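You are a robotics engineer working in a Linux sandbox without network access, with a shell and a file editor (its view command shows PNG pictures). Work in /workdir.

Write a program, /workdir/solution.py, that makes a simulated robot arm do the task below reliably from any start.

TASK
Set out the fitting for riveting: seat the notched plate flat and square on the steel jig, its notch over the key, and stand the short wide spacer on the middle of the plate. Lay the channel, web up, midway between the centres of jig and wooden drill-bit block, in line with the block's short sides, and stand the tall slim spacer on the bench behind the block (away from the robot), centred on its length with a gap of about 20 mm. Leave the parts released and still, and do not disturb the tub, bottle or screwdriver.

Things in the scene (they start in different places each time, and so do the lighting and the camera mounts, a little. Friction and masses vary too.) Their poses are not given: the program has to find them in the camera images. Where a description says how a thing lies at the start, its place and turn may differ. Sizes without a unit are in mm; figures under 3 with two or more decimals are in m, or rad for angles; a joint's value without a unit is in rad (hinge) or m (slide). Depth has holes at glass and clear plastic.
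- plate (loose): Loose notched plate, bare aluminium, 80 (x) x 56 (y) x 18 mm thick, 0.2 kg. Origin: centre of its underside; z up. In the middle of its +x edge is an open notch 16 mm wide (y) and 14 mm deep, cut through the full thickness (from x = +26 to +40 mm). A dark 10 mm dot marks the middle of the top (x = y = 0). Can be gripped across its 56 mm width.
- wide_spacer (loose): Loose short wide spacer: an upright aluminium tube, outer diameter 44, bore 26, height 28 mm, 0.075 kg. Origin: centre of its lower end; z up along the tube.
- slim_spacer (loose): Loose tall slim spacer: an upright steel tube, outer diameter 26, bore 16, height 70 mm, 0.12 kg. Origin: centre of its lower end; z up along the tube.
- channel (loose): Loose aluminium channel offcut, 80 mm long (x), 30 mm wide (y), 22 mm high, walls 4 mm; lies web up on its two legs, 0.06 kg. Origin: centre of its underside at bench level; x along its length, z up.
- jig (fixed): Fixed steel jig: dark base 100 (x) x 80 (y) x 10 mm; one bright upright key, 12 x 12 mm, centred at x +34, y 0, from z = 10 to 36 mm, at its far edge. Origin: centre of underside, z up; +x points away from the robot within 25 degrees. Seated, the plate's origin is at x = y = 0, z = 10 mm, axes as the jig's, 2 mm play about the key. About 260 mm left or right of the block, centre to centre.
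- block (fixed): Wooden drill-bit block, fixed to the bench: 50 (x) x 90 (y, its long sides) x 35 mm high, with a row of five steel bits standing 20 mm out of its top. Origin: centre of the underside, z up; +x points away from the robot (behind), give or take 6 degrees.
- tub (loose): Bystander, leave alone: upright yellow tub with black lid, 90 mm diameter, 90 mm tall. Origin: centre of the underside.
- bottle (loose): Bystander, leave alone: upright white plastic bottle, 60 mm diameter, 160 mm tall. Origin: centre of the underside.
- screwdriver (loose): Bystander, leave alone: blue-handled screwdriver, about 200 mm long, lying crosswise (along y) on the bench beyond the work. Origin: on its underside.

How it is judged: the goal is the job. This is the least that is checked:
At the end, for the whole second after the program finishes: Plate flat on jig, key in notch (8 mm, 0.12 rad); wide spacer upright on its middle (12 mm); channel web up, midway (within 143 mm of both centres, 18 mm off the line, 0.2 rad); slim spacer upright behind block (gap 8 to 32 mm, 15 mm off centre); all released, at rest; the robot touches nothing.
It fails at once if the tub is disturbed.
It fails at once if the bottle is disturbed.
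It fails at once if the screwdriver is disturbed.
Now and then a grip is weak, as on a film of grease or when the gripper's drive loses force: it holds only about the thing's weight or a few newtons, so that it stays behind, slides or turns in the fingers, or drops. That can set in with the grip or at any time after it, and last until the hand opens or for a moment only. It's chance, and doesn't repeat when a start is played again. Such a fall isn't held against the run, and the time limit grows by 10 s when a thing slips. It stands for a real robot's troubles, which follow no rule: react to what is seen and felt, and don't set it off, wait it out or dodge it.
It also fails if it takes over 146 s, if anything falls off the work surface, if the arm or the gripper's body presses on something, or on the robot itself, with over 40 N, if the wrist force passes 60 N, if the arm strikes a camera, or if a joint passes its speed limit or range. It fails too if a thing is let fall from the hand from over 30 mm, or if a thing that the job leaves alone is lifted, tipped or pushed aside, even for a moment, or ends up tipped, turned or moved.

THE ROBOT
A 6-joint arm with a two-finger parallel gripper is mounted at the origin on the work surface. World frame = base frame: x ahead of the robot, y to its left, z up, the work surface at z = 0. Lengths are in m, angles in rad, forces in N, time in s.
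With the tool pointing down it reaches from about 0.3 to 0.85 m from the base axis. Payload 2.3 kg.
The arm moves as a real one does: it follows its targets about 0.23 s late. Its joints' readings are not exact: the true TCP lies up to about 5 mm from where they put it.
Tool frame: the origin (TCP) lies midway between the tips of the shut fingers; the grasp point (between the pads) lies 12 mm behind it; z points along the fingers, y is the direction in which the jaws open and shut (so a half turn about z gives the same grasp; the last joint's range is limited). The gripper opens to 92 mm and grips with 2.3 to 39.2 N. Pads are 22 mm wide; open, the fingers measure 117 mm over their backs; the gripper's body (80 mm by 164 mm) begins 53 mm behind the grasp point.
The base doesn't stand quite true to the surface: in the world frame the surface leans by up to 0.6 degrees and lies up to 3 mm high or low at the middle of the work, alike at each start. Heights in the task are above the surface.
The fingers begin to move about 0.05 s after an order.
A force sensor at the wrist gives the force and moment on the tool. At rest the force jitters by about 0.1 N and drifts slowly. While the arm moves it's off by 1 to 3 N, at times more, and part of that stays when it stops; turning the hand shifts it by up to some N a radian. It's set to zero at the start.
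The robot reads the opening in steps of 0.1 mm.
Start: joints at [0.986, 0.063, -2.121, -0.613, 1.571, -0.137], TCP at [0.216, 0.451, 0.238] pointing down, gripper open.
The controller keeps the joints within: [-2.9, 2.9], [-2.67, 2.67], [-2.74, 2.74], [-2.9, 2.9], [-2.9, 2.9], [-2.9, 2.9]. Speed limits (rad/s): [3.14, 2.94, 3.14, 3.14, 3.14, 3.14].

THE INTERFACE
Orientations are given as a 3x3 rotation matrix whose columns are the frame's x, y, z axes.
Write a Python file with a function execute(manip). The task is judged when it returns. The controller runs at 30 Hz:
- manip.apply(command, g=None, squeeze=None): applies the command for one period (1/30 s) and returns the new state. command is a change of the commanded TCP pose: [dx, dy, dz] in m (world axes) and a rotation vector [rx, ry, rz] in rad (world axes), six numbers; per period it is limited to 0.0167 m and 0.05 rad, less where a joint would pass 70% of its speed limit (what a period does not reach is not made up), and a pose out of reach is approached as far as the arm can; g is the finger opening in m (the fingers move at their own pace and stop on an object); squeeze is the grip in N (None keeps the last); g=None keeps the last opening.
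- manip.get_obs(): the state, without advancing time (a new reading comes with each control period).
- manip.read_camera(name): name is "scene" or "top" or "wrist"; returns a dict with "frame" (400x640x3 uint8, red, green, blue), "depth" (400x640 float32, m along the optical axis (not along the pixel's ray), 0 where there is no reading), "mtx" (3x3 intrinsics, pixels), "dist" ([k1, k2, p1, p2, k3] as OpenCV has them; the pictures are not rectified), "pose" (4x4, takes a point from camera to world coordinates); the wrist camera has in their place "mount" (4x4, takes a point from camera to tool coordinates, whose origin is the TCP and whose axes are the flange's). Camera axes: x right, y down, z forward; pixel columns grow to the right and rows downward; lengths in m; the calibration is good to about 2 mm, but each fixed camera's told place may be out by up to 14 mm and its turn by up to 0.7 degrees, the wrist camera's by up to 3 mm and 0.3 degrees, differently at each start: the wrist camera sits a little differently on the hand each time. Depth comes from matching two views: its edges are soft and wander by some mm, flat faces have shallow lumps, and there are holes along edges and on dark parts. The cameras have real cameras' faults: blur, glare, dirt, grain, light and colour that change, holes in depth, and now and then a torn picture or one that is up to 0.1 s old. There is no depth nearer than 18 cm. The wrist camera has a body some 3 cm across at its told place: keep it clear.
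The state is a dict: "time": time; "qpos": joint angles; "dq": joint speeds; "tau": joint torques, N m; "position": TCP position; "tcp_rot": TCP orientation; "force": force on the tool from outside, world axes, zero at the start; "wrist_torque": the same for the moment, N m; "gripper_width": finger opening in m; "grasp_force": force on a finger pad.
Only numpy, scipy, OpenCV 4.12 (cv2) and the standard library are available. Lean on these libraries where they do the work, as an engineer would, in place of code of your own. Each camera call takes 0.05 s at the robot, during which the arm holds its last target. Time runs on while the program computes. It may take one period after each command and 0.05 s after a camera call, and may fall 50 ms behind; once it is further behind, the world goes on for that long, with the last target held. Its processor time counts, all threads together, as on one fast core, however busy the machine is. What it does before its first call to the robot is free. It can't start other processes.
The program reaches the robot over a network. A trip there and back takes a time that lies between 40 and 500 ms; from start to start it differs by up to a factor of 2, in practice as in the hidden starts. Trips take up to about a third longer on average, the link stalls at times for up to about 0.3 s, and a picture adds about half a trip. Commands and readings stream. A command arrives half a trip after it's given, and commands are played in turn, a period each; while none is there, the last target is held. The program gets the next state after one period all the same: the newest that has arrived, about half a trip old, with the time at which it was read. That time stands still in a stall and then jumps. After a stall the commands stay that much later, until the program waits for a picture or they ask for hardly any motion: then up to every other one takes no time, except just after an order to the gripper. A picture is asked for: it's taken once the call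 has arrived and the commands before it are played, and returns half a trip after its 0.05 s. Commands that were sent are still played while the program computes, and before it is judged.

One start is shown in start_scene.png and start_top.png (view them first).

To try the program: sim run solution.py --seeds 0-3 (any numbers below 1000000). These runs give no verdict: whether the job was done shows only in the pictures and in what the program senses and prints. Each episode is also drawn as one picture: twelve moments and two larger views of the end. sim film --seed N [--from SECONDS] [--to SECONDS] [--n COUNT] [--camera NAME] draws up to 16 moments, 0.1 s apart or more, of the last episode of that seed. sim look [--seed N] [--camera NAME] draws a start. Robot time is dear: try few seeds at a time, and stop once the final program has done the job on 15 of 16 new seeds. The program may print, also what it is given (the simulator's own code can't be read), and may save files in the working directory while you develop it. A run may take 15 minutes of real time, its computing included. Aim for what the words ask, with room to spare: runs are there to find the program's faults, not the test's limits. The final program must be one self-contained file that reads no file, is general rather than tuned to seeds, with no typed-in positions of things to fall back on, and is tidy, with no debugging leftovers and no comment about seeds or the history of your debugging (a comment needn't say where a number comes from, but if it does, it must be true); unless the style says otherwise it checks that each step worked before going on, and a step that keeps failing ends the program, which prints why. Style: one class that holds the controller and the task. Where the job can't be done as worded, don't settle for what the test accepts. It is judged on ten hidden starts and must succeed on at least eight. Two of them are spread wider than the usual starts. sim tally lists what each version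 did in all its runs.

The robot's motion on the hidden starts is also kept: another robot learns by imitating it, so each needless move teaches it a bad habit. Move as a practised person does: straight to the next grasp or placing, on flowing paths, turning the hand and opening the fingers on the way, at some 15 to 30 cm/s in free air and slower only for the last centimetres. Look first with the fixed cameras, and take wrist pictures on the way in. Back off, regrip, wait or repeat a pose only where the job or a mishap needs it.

View /workdir/start_scene.png

View /workdir/start_top.png

```bash
cd /workdir; ls -la; sim --help; sim run --help; sim film --help; sim look --help; nproc; python3 -V
```

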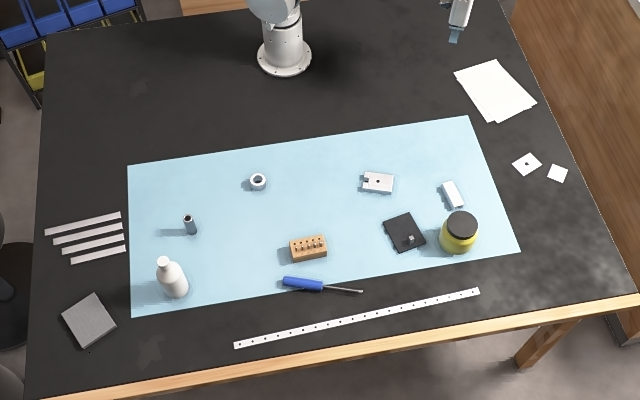

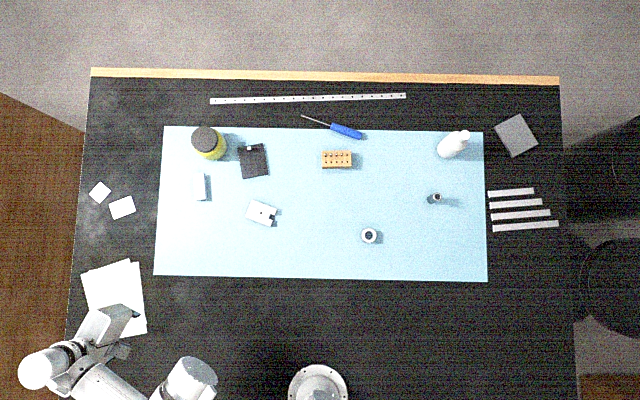

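```text
total 808
drwxr-xr-x  3 agent agent   4096 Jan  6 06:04 .
drwxr-xr-x 23 root  root    4096 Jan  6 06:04 ..
drwxr-xr-x  2 agent agent   4096 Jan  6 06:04 pics
-rw-r--r--  1 agent agent 255147 Jan  1  1970 start_scene.png
-rw-r--r--  1 agent agent 556000 Jan  1  1970 start_top.png
usage: sim [-h] {run,look,film,tally} ...

positional arguments:
  {run,look,film,tally}

options:
  -h, --help            show this help message and exit
usage: sim run [-h] [--seeds SEEDS] [--film] program

positional arguments:
  program

options:
  -h, --help     show this help message and exit
  --seeds SEEDS
  --film
usage: sim film [-h] [--seed SEED] [--from START] [--to STOP] [--n N]
                [--camera CAMERA]

options:
  -h, --help       show this help message and exit
  --seed SEED
  --from START
  --to STOP
  --n N
  --camera CAMERA
usage: sim look [-h] [--seed SEED] [--camera CAMERA]

options:
  -h, --help       show this help message and exit
  --seed SEED
  --camera CAMERA
4
Python 3.13.15
```

```bash
cd /workdir; cat > grab.py <<'E'
import numpy as np, pickle, time, os
def execute(manip):
    d={'obs':manip.get_obs()}
    for n in ['top','scene','wrist','top','scene']:
        d.setdefault(n,[]).append(manip.read_camera(n))
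        print(n, manip.get_obs()['time'])
    os.makedirs('data',exist_ok=True)
    k=len(os.listdir('data'))
    pickle.dump(d,open(f'data/s{k}_{os.getpid()}.pkl','wb'))
    print(k,os.getpid(),d['obs'])
    for n in ['top','scene','wrist']:
        print({k:v for k,v in d[n][0].items() if k not in('frame','depth')})
E
sim run grab.py --seeds 0; ls data pics; for s in 1 2 3; do sim look --seed $s; done; sim tally
```

```text
seed 0: ran (2.14 s)
  peaks (forces smoothed over 0.04 s; joint_speed as a share of its limit): {'wrist_N': 0.03, 'joint_speed': 0.0}
  printed:
    top 0.1333
    scene 0.2667
    wrist 0.4417
    top 0.6
    scene 0.8083
    0 866 {'time': 0.0, 'qpos': array([ 0.98599334,  0.06391258, -2.12077549, -0.61255953,  1.5708025 ,
           -0.13702844]), 'dq': array([ 1.12009579e-03, -6.86970579e-04, -1.71055373e-03, -8.39371218e-04,
           -2.00113244e-03,  1.26200362e-05]), 'tau': array([ -0.06916957, -15.45233775,  15.78016577,  -3.75160808,
            -0.01588217,   0.02186997]), 'position': array([0.21636057, 0.45052808, 0.2380283 ]), 'tcp_rot': array([[ 4.32960075e-01,  9.01412794e-01, -7.40574728e-04],
           [ 9.01412133e-01, -4.32960667e-01, -1.10741073e-03],
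           [-1.31887393e-03, -1.88098414e-04, -9.99999113e-01]]), 'force': array([0., 0., 0.]), 'wrist_torque': array([-5.38505407e-05, -7.57694312e-04,  4.58337169e-04]), 'grasp_force': 0.0, 'gripper_width': 0.091796}
    {'mtx': array([[382.3,   0. , 320.9],
           [  0. , 382.3, 198.3],
           [  0. ,   0. ,   1. ]]), 'dist': array([0., 0., 0., 0., 0.]), 'pose': array([[-1.30104795e-02, -9.91272574e-01,  1.31184647e-01,
             4.34991317e-01],
           [-9.99914769e-01,  1.30406398e-02, -6.29204539e-04,
             1.90382566e-03],
           [-1.08701853e-03, -1.31181652e-01, -9.91357752e-01,
             1.16982905e+00],
           [ 0.00000000e+00,  0.00000000e+00,  0.00000000e+00,
             1.00000000e+00]])}
    {'mtx': array([[609.3,   0. , 317. ],
           [  0. , 609.3, 209.9],
           [  0. ,   0. ,   1. ]]), 'dist': array([0.0073, 0.    , 0.    , 0.    , 0.    ]), 'pose': array([[ 0.19316808,  0.83690123, -0.51213516,  1.40016801],
           [ 0.98111632, -0.15952217,  0.10937749, -0.15547725],
           [ 0.00984125, -0.5235924 , -0.85191205,  1.43707599],
           [ 0.        ,  0.        ,  0.        ,  1.        ]])}
    {'mtx': array([[387.35,   0.  , 329.25],
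           [  0.  , 386.82, 203.15],
           [  0.  ,   0.  ,   1.  ]]), 'dist': array([-0.05678,  0.06827, -0.00022,  0.00083, -0.02181]), 'mount': array([[-6.16488061e-04, -9.60329465e-01, -2.78867242e-01,
             7.55134997e-02],
           [ 9.99999696e-01, -4.58886001e-04, -6.30429462e-04,
             1.60788560e-02],
           [ 4.77451714e-04, -2.78867546e-01,  9.60329456e-01,
            -1.51627347e-01],
           [ 0.00000000e+00,  0.00000000e+00,  0.00000000e+00,
             1.00000000e+00]])}
1 run
data:
s0_866.pkl

pics:
picture: /workdir/pics/look_1.png
picture: /workdir/pics/look_2.png
picture: /workdir/pics/look_3.png
version 1, grab.py: 1 runs, on seeds 0; peak wrist force 0 N, highest fall 0 mm, largest shift of a thing to be left alone 0 mm
The program as it stands hasn't run.
```

```bash
cd /workdir; for s in 4 5 6 7 8 9; do sim look --seed $s >/dev/null; done; python3 -c "
import cv2,numpy as np,pickle,glob
ims=[cv2.imread(f'pics/look_{i}.png') for i in range(1,10)]
print(ims[0].shape)
cv2.imwrite('m.png',np.vstack([np.hstack(ims[i:i+3]) for i in (0,3,6)]))
d=pickle.load(open(glob.glob('data/*')[0],'rb'))
rows=[]
for n in ['top','scene','wrist']:
    c=d[n][0]; D=c['depth']; v,u=np.mgrid[:400,:640]; K=c['mtx']
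    P=np.dstack([(u-K[0,2])/K[0,0]*D,(v-K[1,2])/K[1,1]*D,D])
    if 'pose' in c: T=c['pose']
    else:
        T=np.eye(4);T[:3,:3]=d['obs']['tcp_rot'];T[:3,3]=d['obs']['position'];T=T@c['mount']
    z=P@T[2,:3]+T[2,3]
    h=cv2.applyColorMap(np.clip((z+.02)/.08*255,0,255).astype('u1'),cv2.COLORMAP_TURBO);h[D==0]=0
    rows.append(np.hstack([c['frame'][...,::-1],h]))
cv2.imwrite('m2.png',cv2.resize(np.vstack(rows),None,fx=1.5,fy=1.5))
"
```

View /workdir/m.png

View /workdir/m2.png

```text
(400, 640, 3)
```

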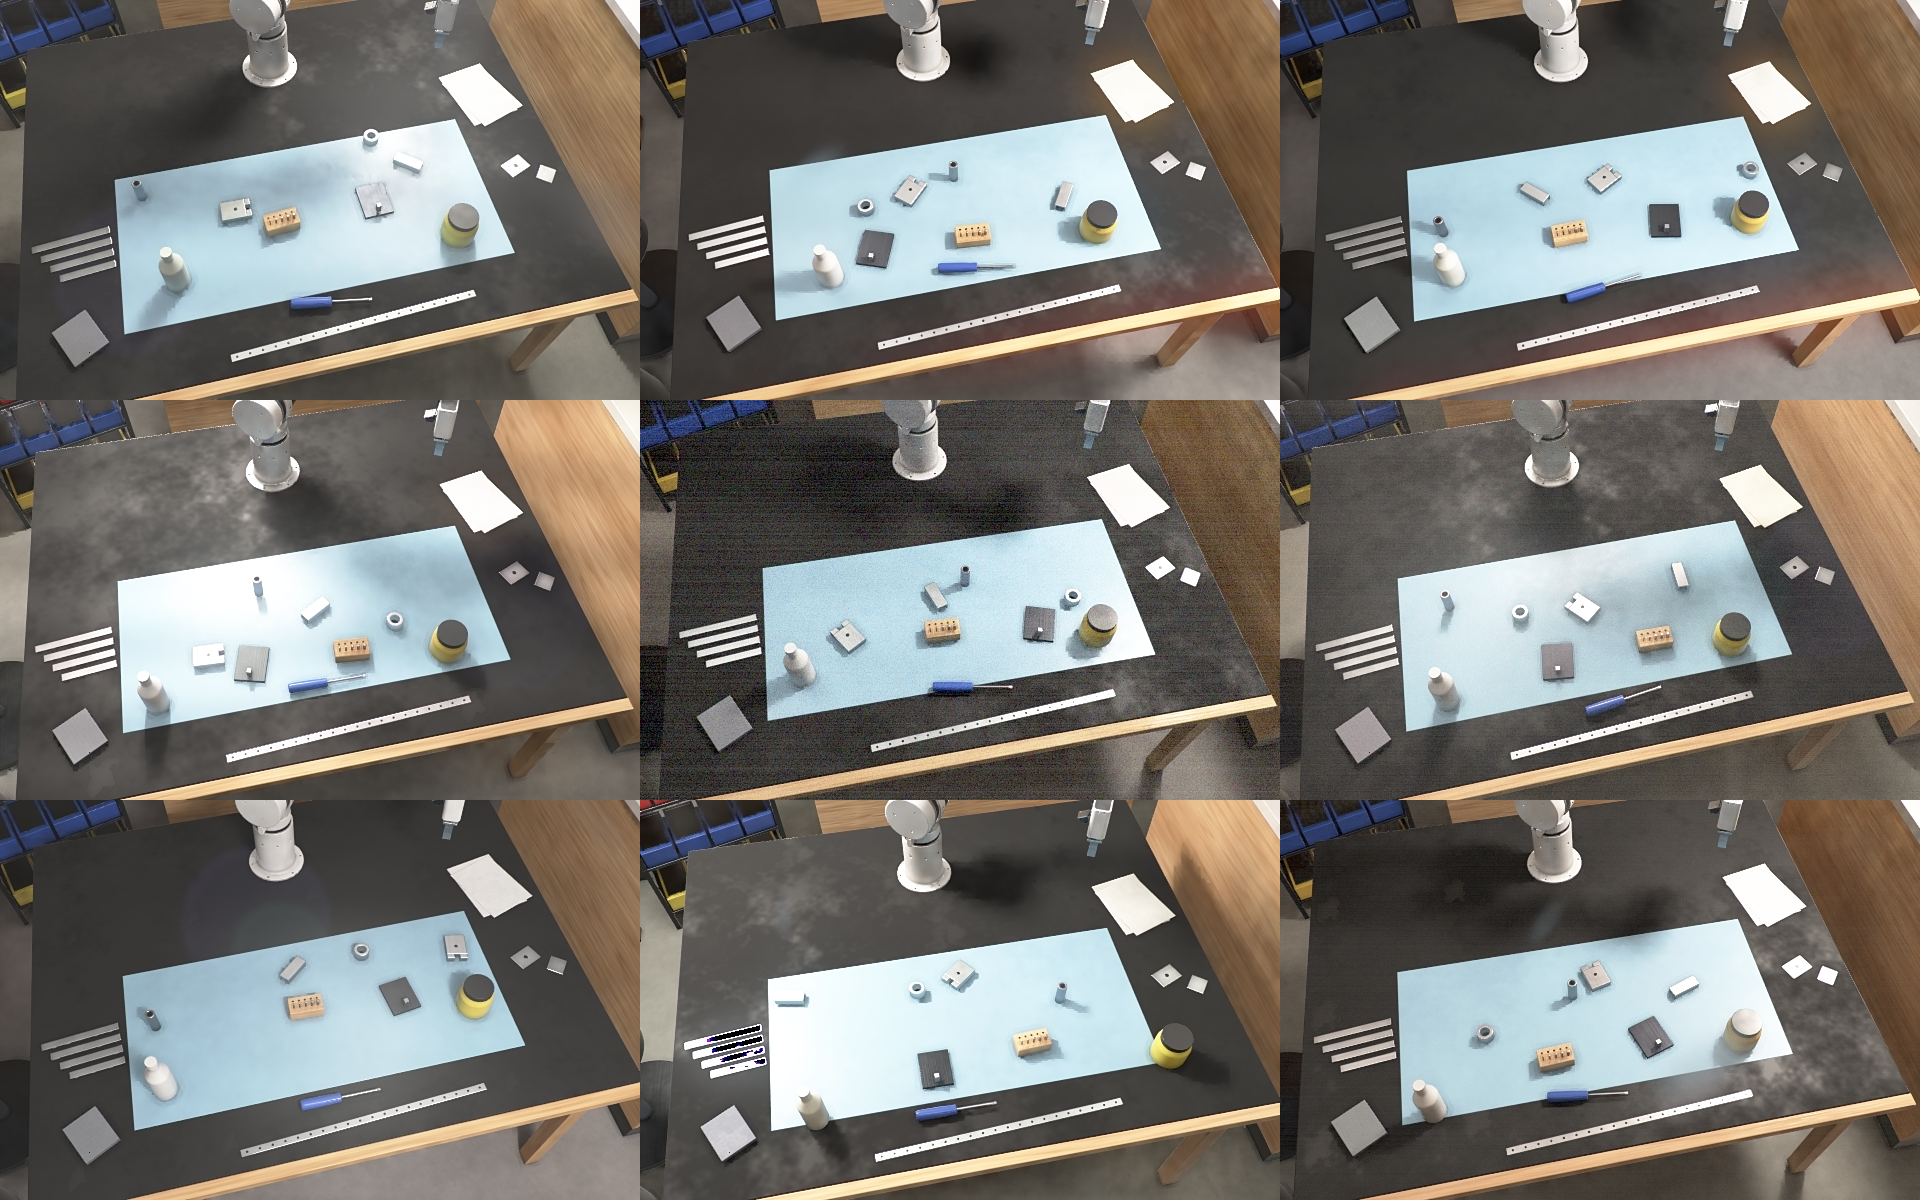

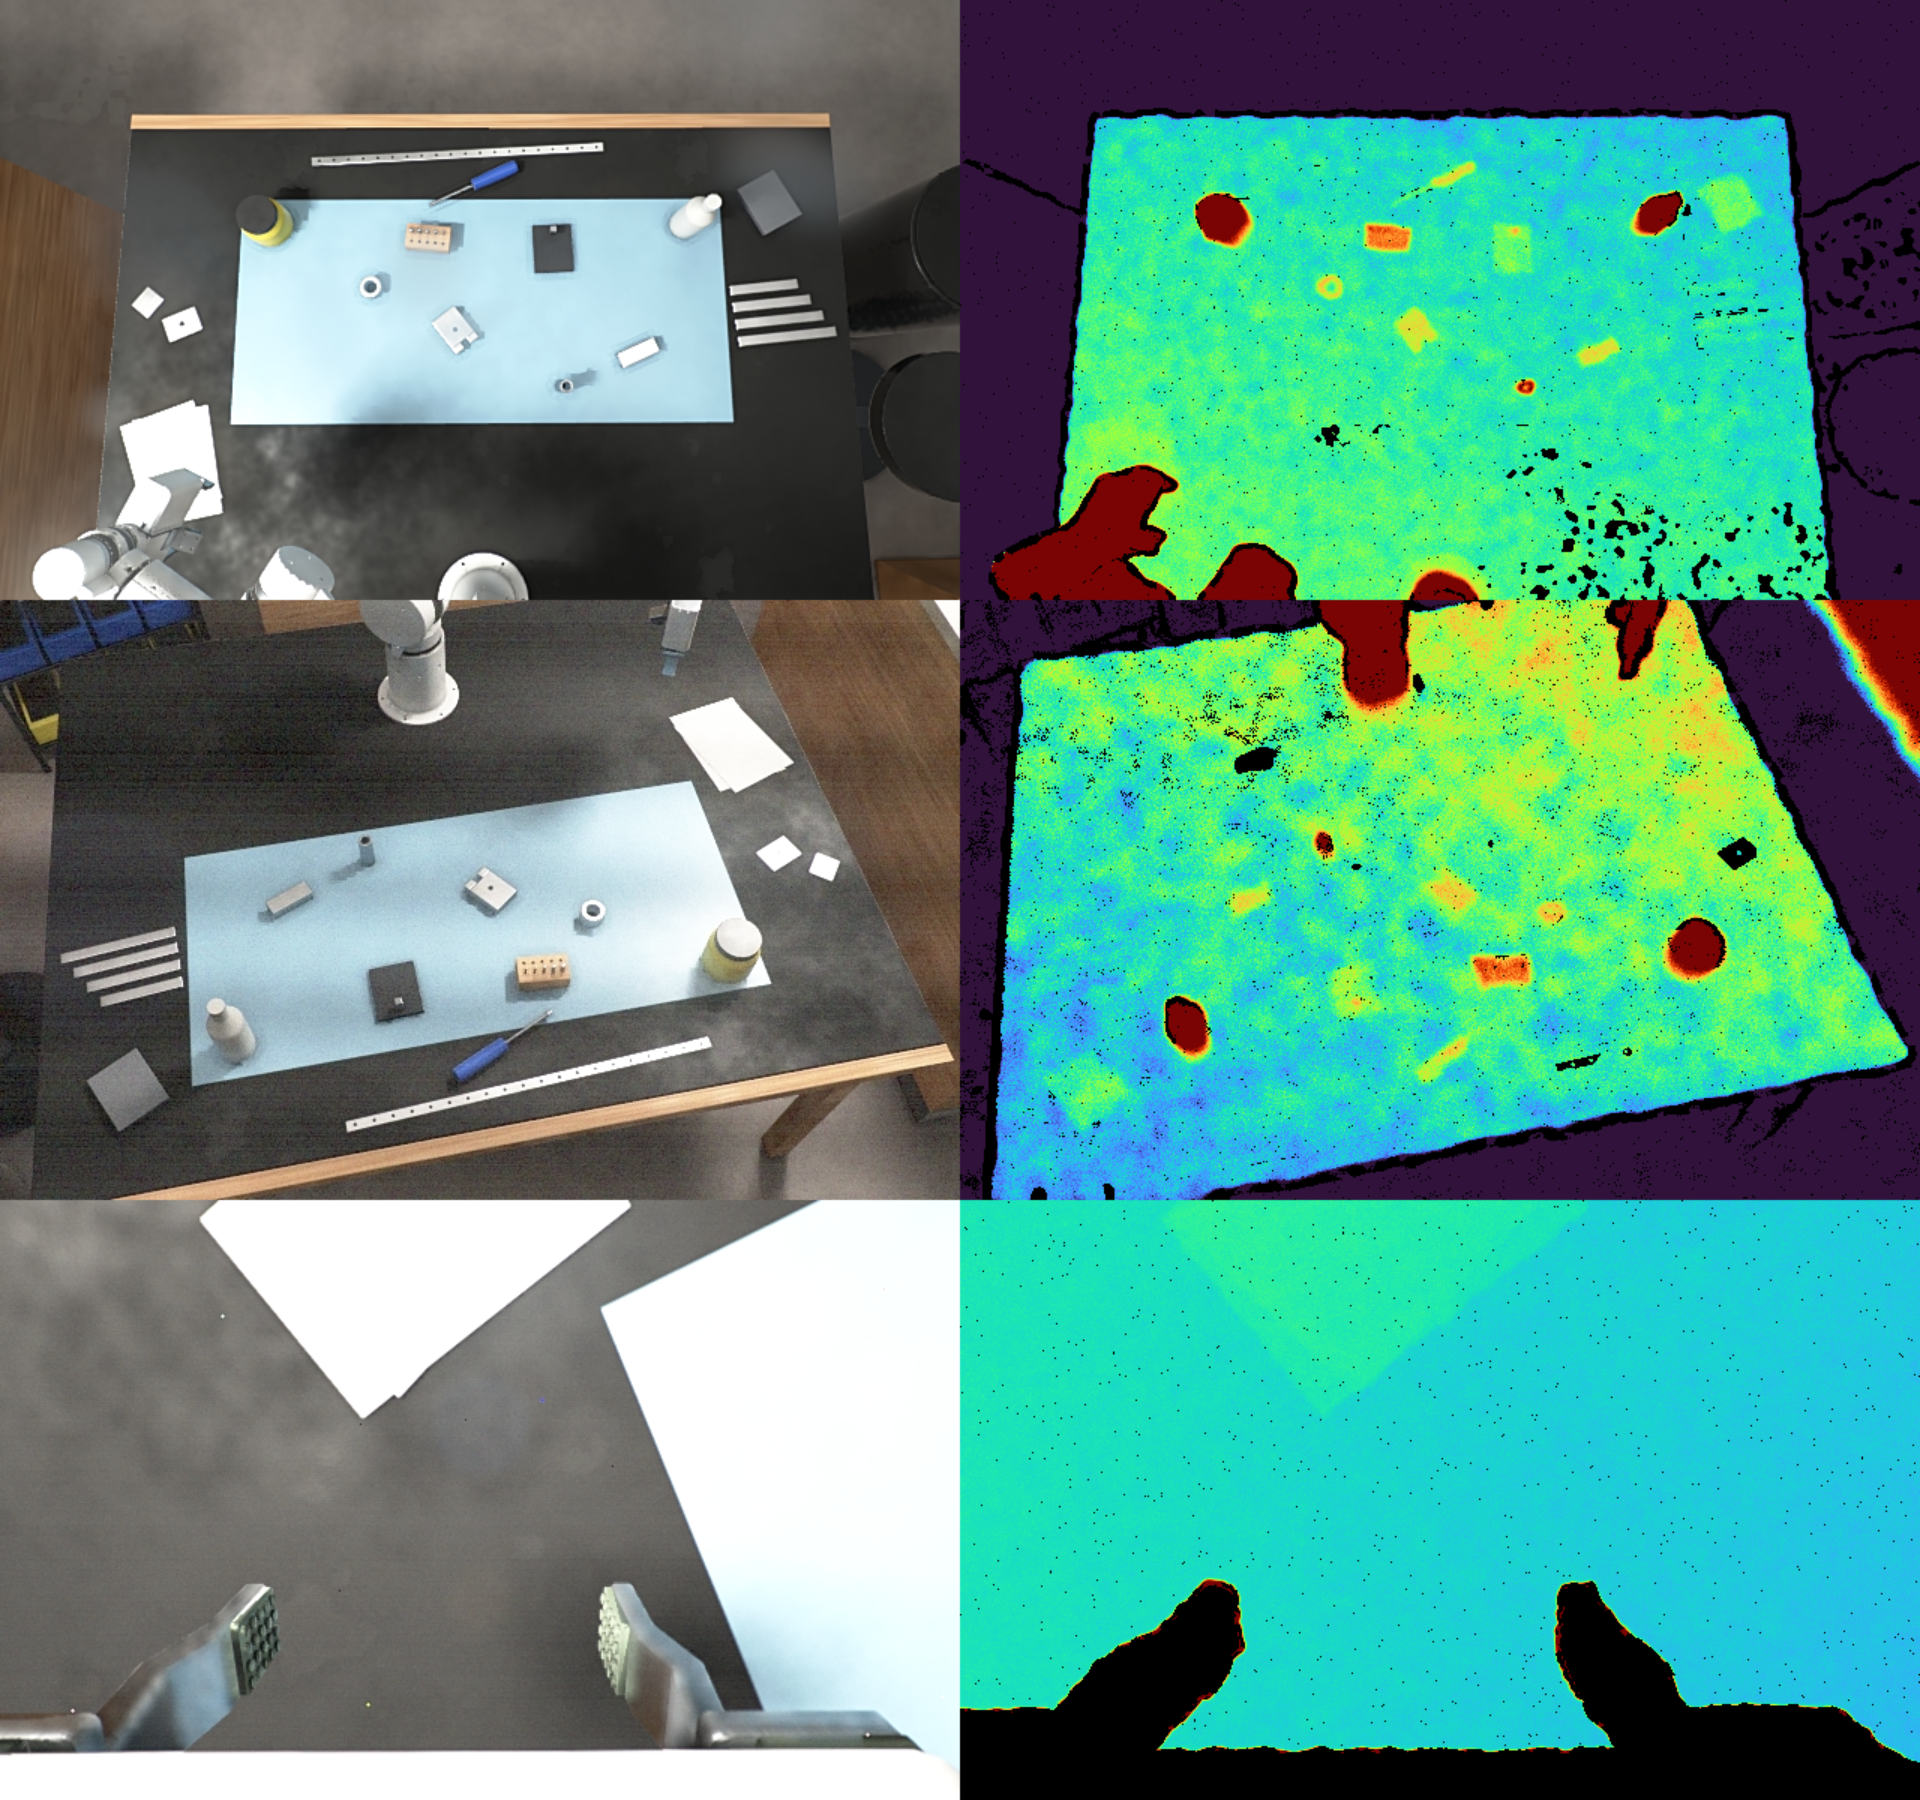

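```bash
cd /workdir; rm data/*; cat > grab.py <<'E'
import numpy as np, pickle, os
def execute(manip):
    d={'obs':manip.get_obs()}
    for n in ['top','scene','top','scene','top','wrist']:
        d.setdefault(n,[]).append(manip.read_camera(n))
    name=f'data/s_{int(abs(d["top"][0]["pose"][0,3])*1e7)}.pkl'
    pickle.dump(d,open(name,'wb'))
    print(name,manip.get_obs()['time'],d['wrist'][0]['mount'][:3,3])
E
sim run grab.py --seeds 0-11 | grep -E "seed|data" | tee grab.log
python3 - <<'E'
import re,os
L=open('grab.log').read()
for s,n in re.findall(r'seed (\d+):.*?(data/\S+)',L,re.S): os.rename(n,f'data/f{s}.pkl')
E
cat > hm.py <<'E'
import cv2,numpy as np,pickle
def cloud(c,T=None):
    D=c['depth']; v,u=np.mgrid[:400,:640]; K=c['mtx']
    P=np.dstack([(u-K[0,2])/K[0,0]*D,(v-K[1,2])/K[1,1]*D,D])
    T=c['pose'] if T is None else T
    return P@T[:3,:3].T+T[:3,3]
if __name__=='__main__':
  out=[]
  for s in range(12):
    d=pickle.load(open(f'data/f{s}.pkl','rb'))
    hs=[]
    for c in d['top']:
        P=cloud(c); m=(c['depth']>0)&(abs(P[...,2])<.04)&(P[...,0]>.25)&(P[...,0]<.9)&(abs(P[...,1])<.6)
        A=np.dstack([P[...,:2],np.ones((400,640))]); k=m
        for t in(.01,.006,.005):
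            w=np.linalg.lstsq(A[k],P[k][:,2],rcond=None)[0]; h=P[...,2]-A@w; k=m&(abs(h)<t)
        h[c['depth']==0]=np.nan; hs.append(h)
    print(s,w.round(4),np.nanstd(hs[0][k]).round(4),np.nanstd((hs[0]-hs[1])[k]).round(4),np.nanstd(cv2.blur(hs[0]-hs[1],(5,5))[k]).round(4),np.nanstd(cv2.blur(hs[0],(5,5))[k]).round(4))
    h=hs[0]; im=cv2.applyColorMap(np.clip((np.nan_to_num(h)+.01)/.07*255,0,255).astype('u1'),cv2.COLORMAP_TURBO);im[np.isnan(h)]=0
    out.append(np.hstack([d['top'][0]['frame'][90:310,110:550,::-1],im[90:310,110:550]]))
  cv2.imwrite('m.png',np.vstack([np.hstack(out[i:i+2]) for i in range(0,12,2)]))
E
python3 hm.py 2>/dev/null
```

View /workdir/m.png

```text
seed 0: ran (2.29 s)
    data/s_4349913.pkl 0.95 [ 0.0755135   0.01607886 -0.15162735]
seed 1: ran (2.02 s)
    data/s_4076838.pkl 0.7 [ 0.07551361  0.01607854 -0.15162995]
seed 2: ran (2.15 s)
    data/s_4262154.pkl 0.825 [ 0.07551046  0.01607745 -0.1516327 ]
seed 3: ran (2.22 s)
    data/s_4383090.pkl 0.8833 [ 0.0755125   0.0160784  -0.15162902]
seed 4: ran (2.19 s)
    data/s_4103796.pkl 0.8583 [ 0.07551476  0.01607879 -0.1516301 ]
seed 5: ran (2.48 s)
    data/s_4217276.pkl 1.1333 [ 0.07551027  0.01607762 -0.15163104]
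seed 6: ran (2.06 s)
    data/s_4454070.pkl 0.7333 [ 0.07551348  0.01607855 -0.15162962]
seed 7: ran (2.07 s)
    data/s_4023817.pkl 0.75 [ 0.07551518  0.01607863 -0.15163211]
seed 8: ran (2.26 s)
    data/s_4436293.pkl 0.925 [ 0.07551033  0.01607737 -0.15163312]
seed 9: ran (2.13 s)
    data/s_4273221.pkl 0.8083 [ 0.07551207  0.01607806 -0.15163087]
seed 10: ran (2.07 s)
    data/s_4493247.pkl 0.75 [ 0.07551328  0.01607864 -0.15162856]
seed 11: ran (2.05 s)
    data/s_4145231.pkl 0.725 [ 0.07551218  0.01607762 -0.15163451]
0 [-0.009   0.0044  0.013 ] 0.0029 0.0034 nan nan
1 [-0.0098  0.0131 -0.0014] 0.0029 0.0036 nan nan
2 [-0.001   0.005   0.0107] 0.0029 0.0036 nan nan
3 [-0.0092 -0.005   0.0133] 0.003 0.0036 nan nan
4 [-0.0101  0.0034 -0.0066] 0.003 0.0036 nan nan
5 [-0.007   0.0026 -0.0033] 0.0029 0.0035 nan 0.0014
6 [-0.0047 -0.0062  0.0066] 0.0029 0.0035 nan nan
7 [0.0024 0.0016 0.0005] 0.0029 0.0035 nan nan
8 [-0.0061  0.0017  0.0076] 0.0029 0.0035 nan nan
9 [-0.0041  0.0012 -0.0001] 0.0029 0.0036 nan nan
10 [-0.0098  0.0115  0.0007] 0.0029 0.0036 nan nan
11 [-0.0136  0.0016  0.0048] 0.003 0.0036 nan nan
```

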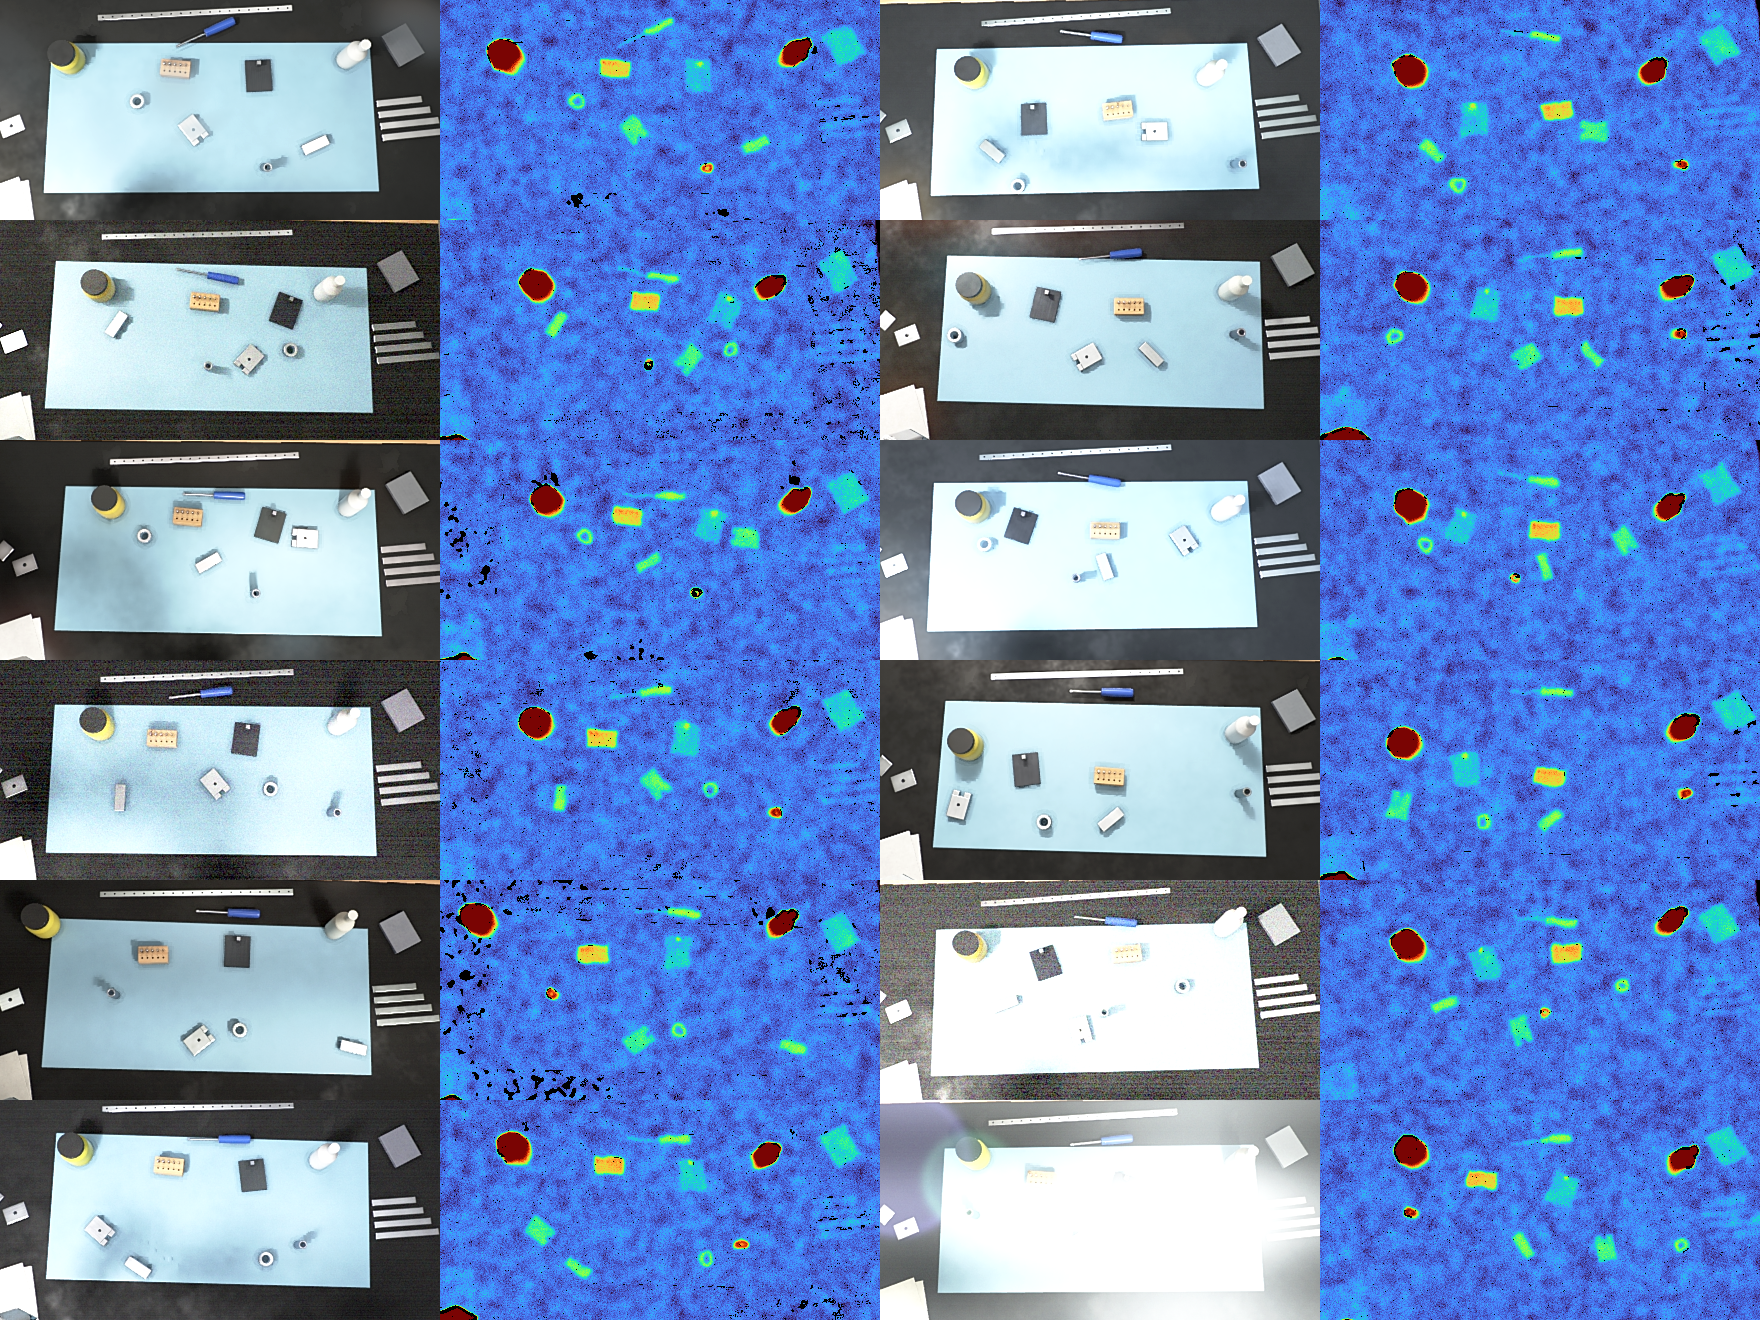

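```bash
cd /workdir; cat > ortho.py <<'E'
import cv2,numpy as np,pickle
from hm import cloud
def ortho(cs):
    S=np.zeros((280,480));W=S.copy()
    for c in cs:
        P=cloud(c); m=(c['depth']>0)&(abs(P[...,2])<.04)&(P[...,0]>.25)&(P[...,0]<.9)&(abs(P[...,1])<.6)
        A=np.dstack([P[...,:2],np.ones((400,640))]); k=m
        for t in(.01,.006,.005):
            w=np.linalg.lstsq(A[k],P[k][:,2],rcond=None)[0]; h=P[...,2]-A@w; k=m&(abs(h)<t)
        i=((P[...,0]-.2)/.0025).astype(int);j=((P[...,1]+.6)/.0025).astype(int)
        k=(c['depth']>0)&(i>=0)&(i<280)&(j>=0)&(j<480)
        np.add.at(S,(i[k],j[k]),h[k]);np.add.at(W,(i[k],j[k]),1)
    S=cv2.GaussianBlur(S,(0,0),.9);W=cv2.GaussianBlur(W,(0,0),.9)
    H=S/np.maximum(W,1e-6)
    im=cv2.applyColorMap(np.clip((H+.01)/.08*255,0,255).astype('u1'),cv2.COLORMAP_TURBO);im[W<.1]=0
    return im[::-1,::-1]
out=[]
for s in (2,4,5,9):
    d=pickle.load(open(f'data/f{s}.pkl','rb'))
    out.append(np.hstack([ortho(d['top']),ortho(d['scene'])])[20:-20])
cv2.imwrite('m.png',cv2.resize(np.vstack(out),None,fx=2,fy=2,interpolation=cv2.INTER_NEAREST))
E
python3 ortho.py
```

View /workdir/m.png

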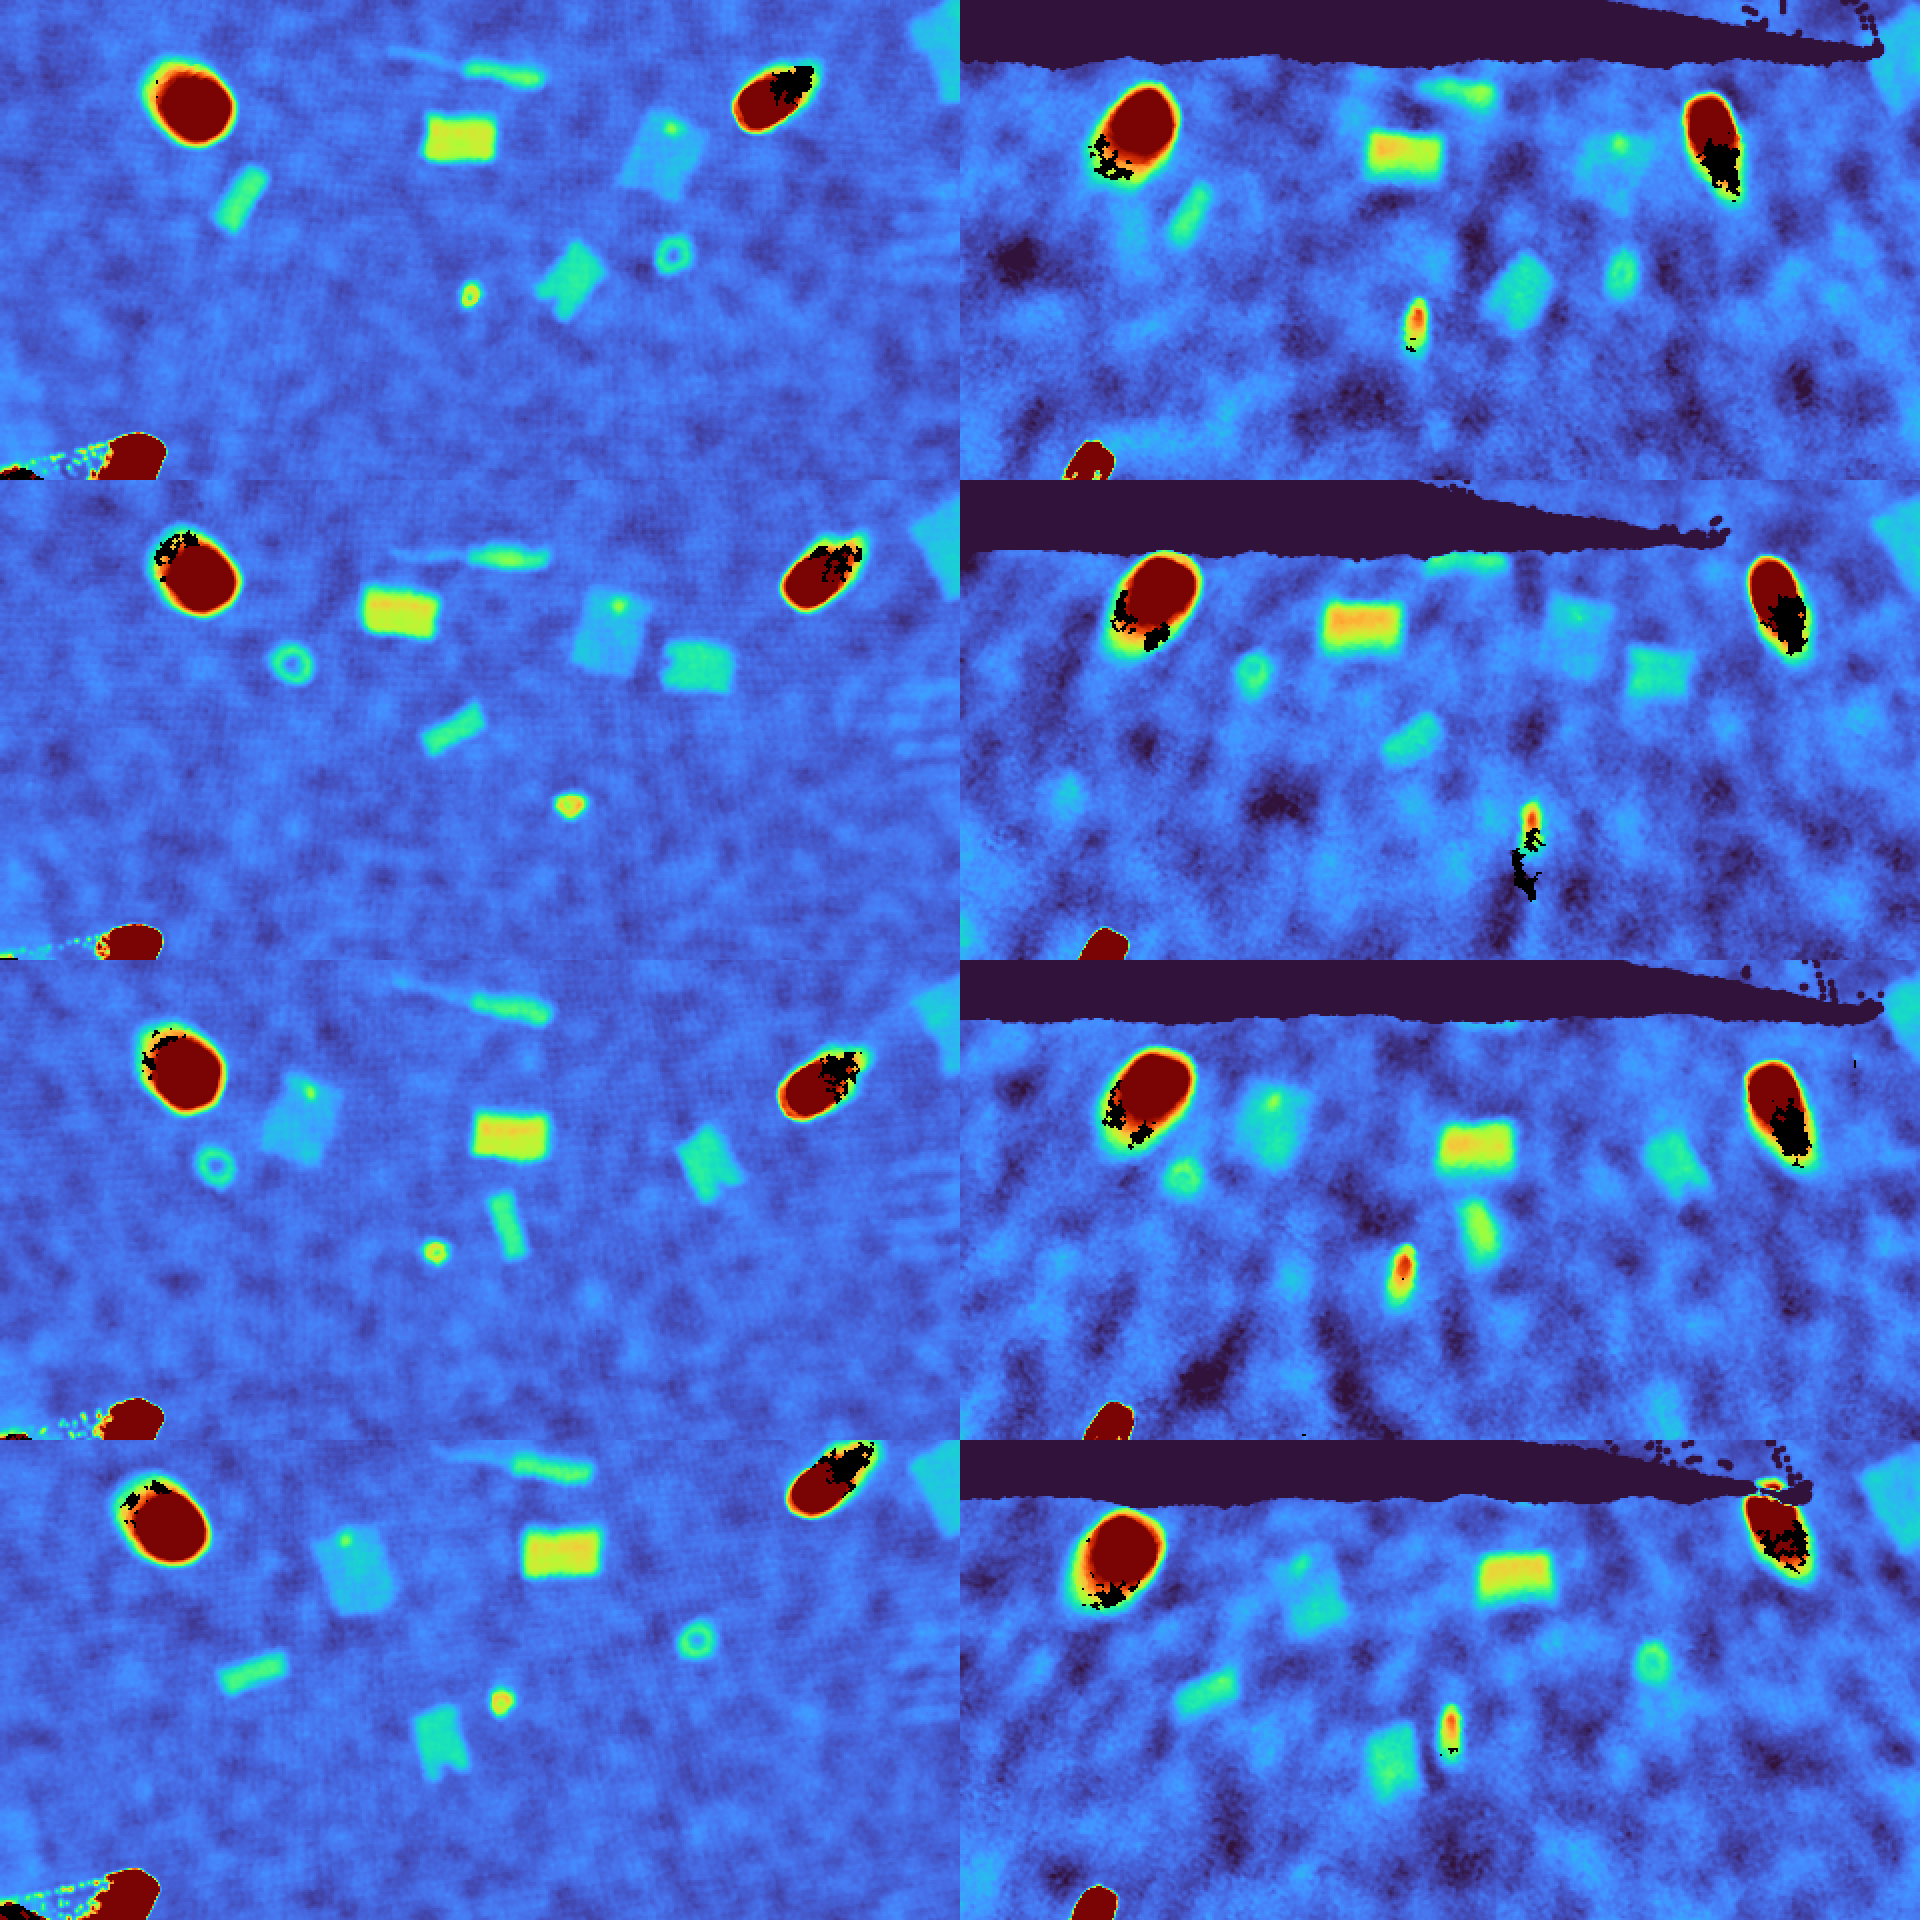

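```bash
cd /workdir; cat > det.py <<'E'
import cv2,numpy as np,pickle,time
from hm import cloud
CELL=.003;X0,Y0,NX,NY=.2,-.6,240,400
def ortho(cs):
    S=np.zeros(NX*NY);W=S.copy()
    for c in cs:
        P=cloud(c)[c['depth']>0]; 
        i=np.round((P[:,0]-X0)/CELL).astype(int);j=np.round((P[:,1]-Y0)/CELL).astype(int)
        k=(i>=0)&(i<NX)&(j>=0)&(j<NY)&(P[:,2]>-.05)&(P[:,2]<.19);P=P[k];n=(i*NY+j)[k]
        A=np.c_[P[:,:2],np.ones(len(P))];k=abs(P[:,2])<.04
        for t in(.01,.006,.005):
            w=np.linalg.lstsq(A[k][::7],P[k,2][::7],rcond=None)[0]; h=P[:,2]-A@w; k=abs(h)<t
        S+=np.bincount(n,h,NX*NY);W+=np.bincount(n,None,NX*NY)
    S=cv2.GaussianBlur(S.reshape(NX,NY),(0,0),.7);W=cv2.GaussianBlur(W.reshape(NX,NY),(0,0),.7)
    return (S/np.maximum(W,1e-6)*1000).astype('f4')
box=lambda x,y,a,b:(abs(x)<a/2)&(abs(y)<b/2)
ring=lambda x,y,a,b:(np.hypot(x,y)<a/2)&(np.hypot(x,y)>=b/2)
SH={'tub':(lambda x,y:90.*ring(x,y,90,0),[0]),'bottle':(lambda x,y:130.*ring(x,y,60,0),[0]),
'block':(lambda x,y:37.*box(x,y,50,90),np.radians(np.arange(-9,10,3))),
'jig':(lambda x,y:10.*box(x,y,100,80)+20*box(x-34,y,12,12),np.radians(np.arange(-32,33,4))),
'slim':(lambda x,y:55.*ring(x,y,26,0),[0]),
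'plate':(lambda x,y:18.*(box(x,y,80,56)&~box(x-40,y,28,16)),np.radians(np.arange(0,360,7.5))),
'channel':(lambda x,y:22.*box(x,y,80,30),np.radians(np.arange(0,180,7.5))),
'wide':(lambda x,y:28.*ring(x,y,44,26),[0])}
def tmpl(f,a):
    x,y=np.mgrid[-76:77,-76:77].astype(float);c,s=np.cos(a),np.sin(a)
    h=f(c*x+s*y,-s*x+c*y).astype('f4')
    m=cv2.dilate((h>0).astype('u1'),cv2.getStructuringElement(2,(25,25)))
    return cv2.GaussianBlur(h,(0,0),4.5)[1::3,1::3].copy(),m[1::3,1::3].astype('f4')
TM={n:[(a,*tmpl(f,a)) for a in A] for n,(f,A) in SH.items()}
def detect(H):
    out={};H=H.copy();Hp=np.pad(H,25)
    for n,L in TM.items():
        best=[]
        for a,T,M in L:
            r=(cv2.filter2D(H*H,-1,M,borderType=0)-2*cv2.filter2D(H,-1,T*M,borderType=0))/(T*T*M).sum()+1
            if n=='jig':
                xs,ys=np.mgrid[:NX,:NY]*CELL;r[abs(np.hypot(xs+X0-out['block'][0],ys+Y0-out['block'][1])-.26)>.05]=9
            i,j=np.unravel_index(r.argmin(),r.shape);best.append((r[i,j],i,j,a,M))
        best.sort(key=lambda b:b[0]);r,i,j,a,M=best[0]
        flip=min([b[0] for b in best if np.cos(b[3]-a)<0]+[9])
        out[n]=(X0+i*CELL,Y0+j*CELL,a,r,flip)
        Hp=np.pad(H,25);Hp[i:i+51,j:j+51][M>0]=0;H=Hp[25:-25,25:-25].copy()
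    return out
if __name__=='__main__':
  for s in range(12):
    d=pickle.load(open(f'data/f{s}.pkl','rb'));t=time.process_time()
    o=detect(ortho(d['top']))
    print(s,round(time.process_time()-t,2),' '.join(f'{n}({v[0]:.3f},{v[1]:.3f},{np.degrees(v[2]):.0f}|{v[3]:.3f})' for n,v in o.items()),round(o['plate'][4],3))
E
python3 det.py
```

```text
0 1.99 tub(0.749,0.438,0|0.051) bottle(0.743,-0.429,0|0.146) block(0.713,0.108,-6|0.022) jig(0.689,-0.147,-4|0.052) slim(0.410,-0.162,0|0.184) plate(0.524,0.054,210|0.031) channel(0.476,-0.312,112|0.020) wide(0.614,0.225,0|0.096) 0.053
1 2.07 tub(0.695,0.393,0|0.047) bottle(0.677,-0.345,0|0.079) block(0.569,-0.057,6|0.025) jig(0.551,0.204,4|0.085) slim(0.395,-0.420,0|0.310) plate(0.503,-0.168,90|0.050) channel(0.452,0.333,45|0.041) wide(0.347,0.252,0|0.151) 0.074
2 1.91 tub(0.716,0.357,0|0.044) bottle(0.719,-0.354,0|0.114) block(0.677,0.024,-3|0.031) jig(0.656,-0.231,-24|0.071) slim(0.482,0.012,0|0.132) plate(0.500,-0.114,142|0.036) channel(0.602,0.297,150|0.042) wide(0.530,-0.243,0|0.066) 0.069
3 2.01 tub(0.680,0.390,0|0.036) bottle(0.695,-0.408,0|0.114) block(0.635,-0.093,-3|0.017) jig(0.638,0.165,-8|0.058) slim(0.209,0.516,0|0.299) plate(0.479,0.033,120|0.031) channel(0.488,-0.165,45|0.045) wide(0.530,0.447,0|0.174) 0.075
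4 2.22 tub(0.728,0.351,0|0.040) bottle(0.722,-0.414,0|0.117) block(0.683,0.099,-9|0.026) jig(0.662,-0.162,-16|0.063) slim(0.443,-0.114,0|0.179) plate(0.617,-0.273,82|0.033) channel(0.536,0.033,120|0.023) wide(0.620,0.234,0|0.144) 0.053
5 2.1 tub(0.707,0.366,0|0.043) bottle(0.686,-0.414,0|0.116) block(0.629,-0.039,-3|0.023) jig(0.650,0.222,-20|0.071) slim(0.485,0.054,0|0.106) plate(0.593,-0.288,210|0.038) channel(0.518,-0.036,15|0.020) wide(0.593,0.330,0|0.076) 0.06
6 2.02 tub(0.716,0.348,0|0.037) bottle(0.731,-0.399,0|0.130) block(0.677,0.153,-3|0.027) jig(0.683,-0.108,-8|0.068) slim(0.833,-0.045,0|0.311) plate(0.536,-0.015,225|0.034) channel(0.491,0.273,0|0.046) wide(0.524,-0.183,0|0.049) 0.069
7 2.1 tub(0.641,0.411,0|0.037) bottle(0.707,-0.420,0|0.121) block(0.557,-0.030,-6|0.020) jig(0.575,0.228,8|0.059) slim(0.440,-0.054,0|0.332) plate(0.455,0.423,345|0.056) channel(0.827,-0.036,90|0.139) wide(0.413,0.162,0|0.119) 0.088
8 2.06 tub(0.776,0.516,0|0.054) bottle(0.785,-0.402,0|0.129) block(0.683,0.171,3|0.030) jig(0.701,-0.093,0|0.083) slim(0.557,0.288,0|0.279) plate(0.425,0.024,308|0.035) channel(0.410,-0.450,75|0.054) wide(0.455,-0.099,0|0.054) 0.069
9 1.96 tub(0.740,0.387,0|0.053) bottle(0.788,-0.423,0|0.110) block(0.707,-0.102,3|0.039) jig(0.689,0.156,20|0.070) slim(0.524,-0.027,0|0.100) plate(0.473,0.048,195|0.028) channel(0.557,0.285,112|0.027) wide(0.599,-0.273,0|0.150) 0.061
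10 1.96 tub(0.734,0.426,0|0.047) bottle(0.728,-0.345,0|0.115) block(0.692,0.135,-3|0.026) jig(0.671,-0.126,4|0.062) slim(0.359,0.198,0|0.315) plate(0.482,0.345,232|0.020) channel(0.785,-0.078,90|0.131) wide(0.407,-0.174,0|0.058) 0.045
11 1.96 tub(0.749,0.399,0|0.046) bottle(0.713,-0.438,0|0.133) block(0.665,0.183,-6|0.029) jig(0.632,-0.075,-24|0.054) slim(0.233,0.588,0|0.314) plate(0.449,-0.207,7|0.021) channel(0.455,0.051,30|0.038) wide(0.455,-0.438,0|0.136) 0.044
```

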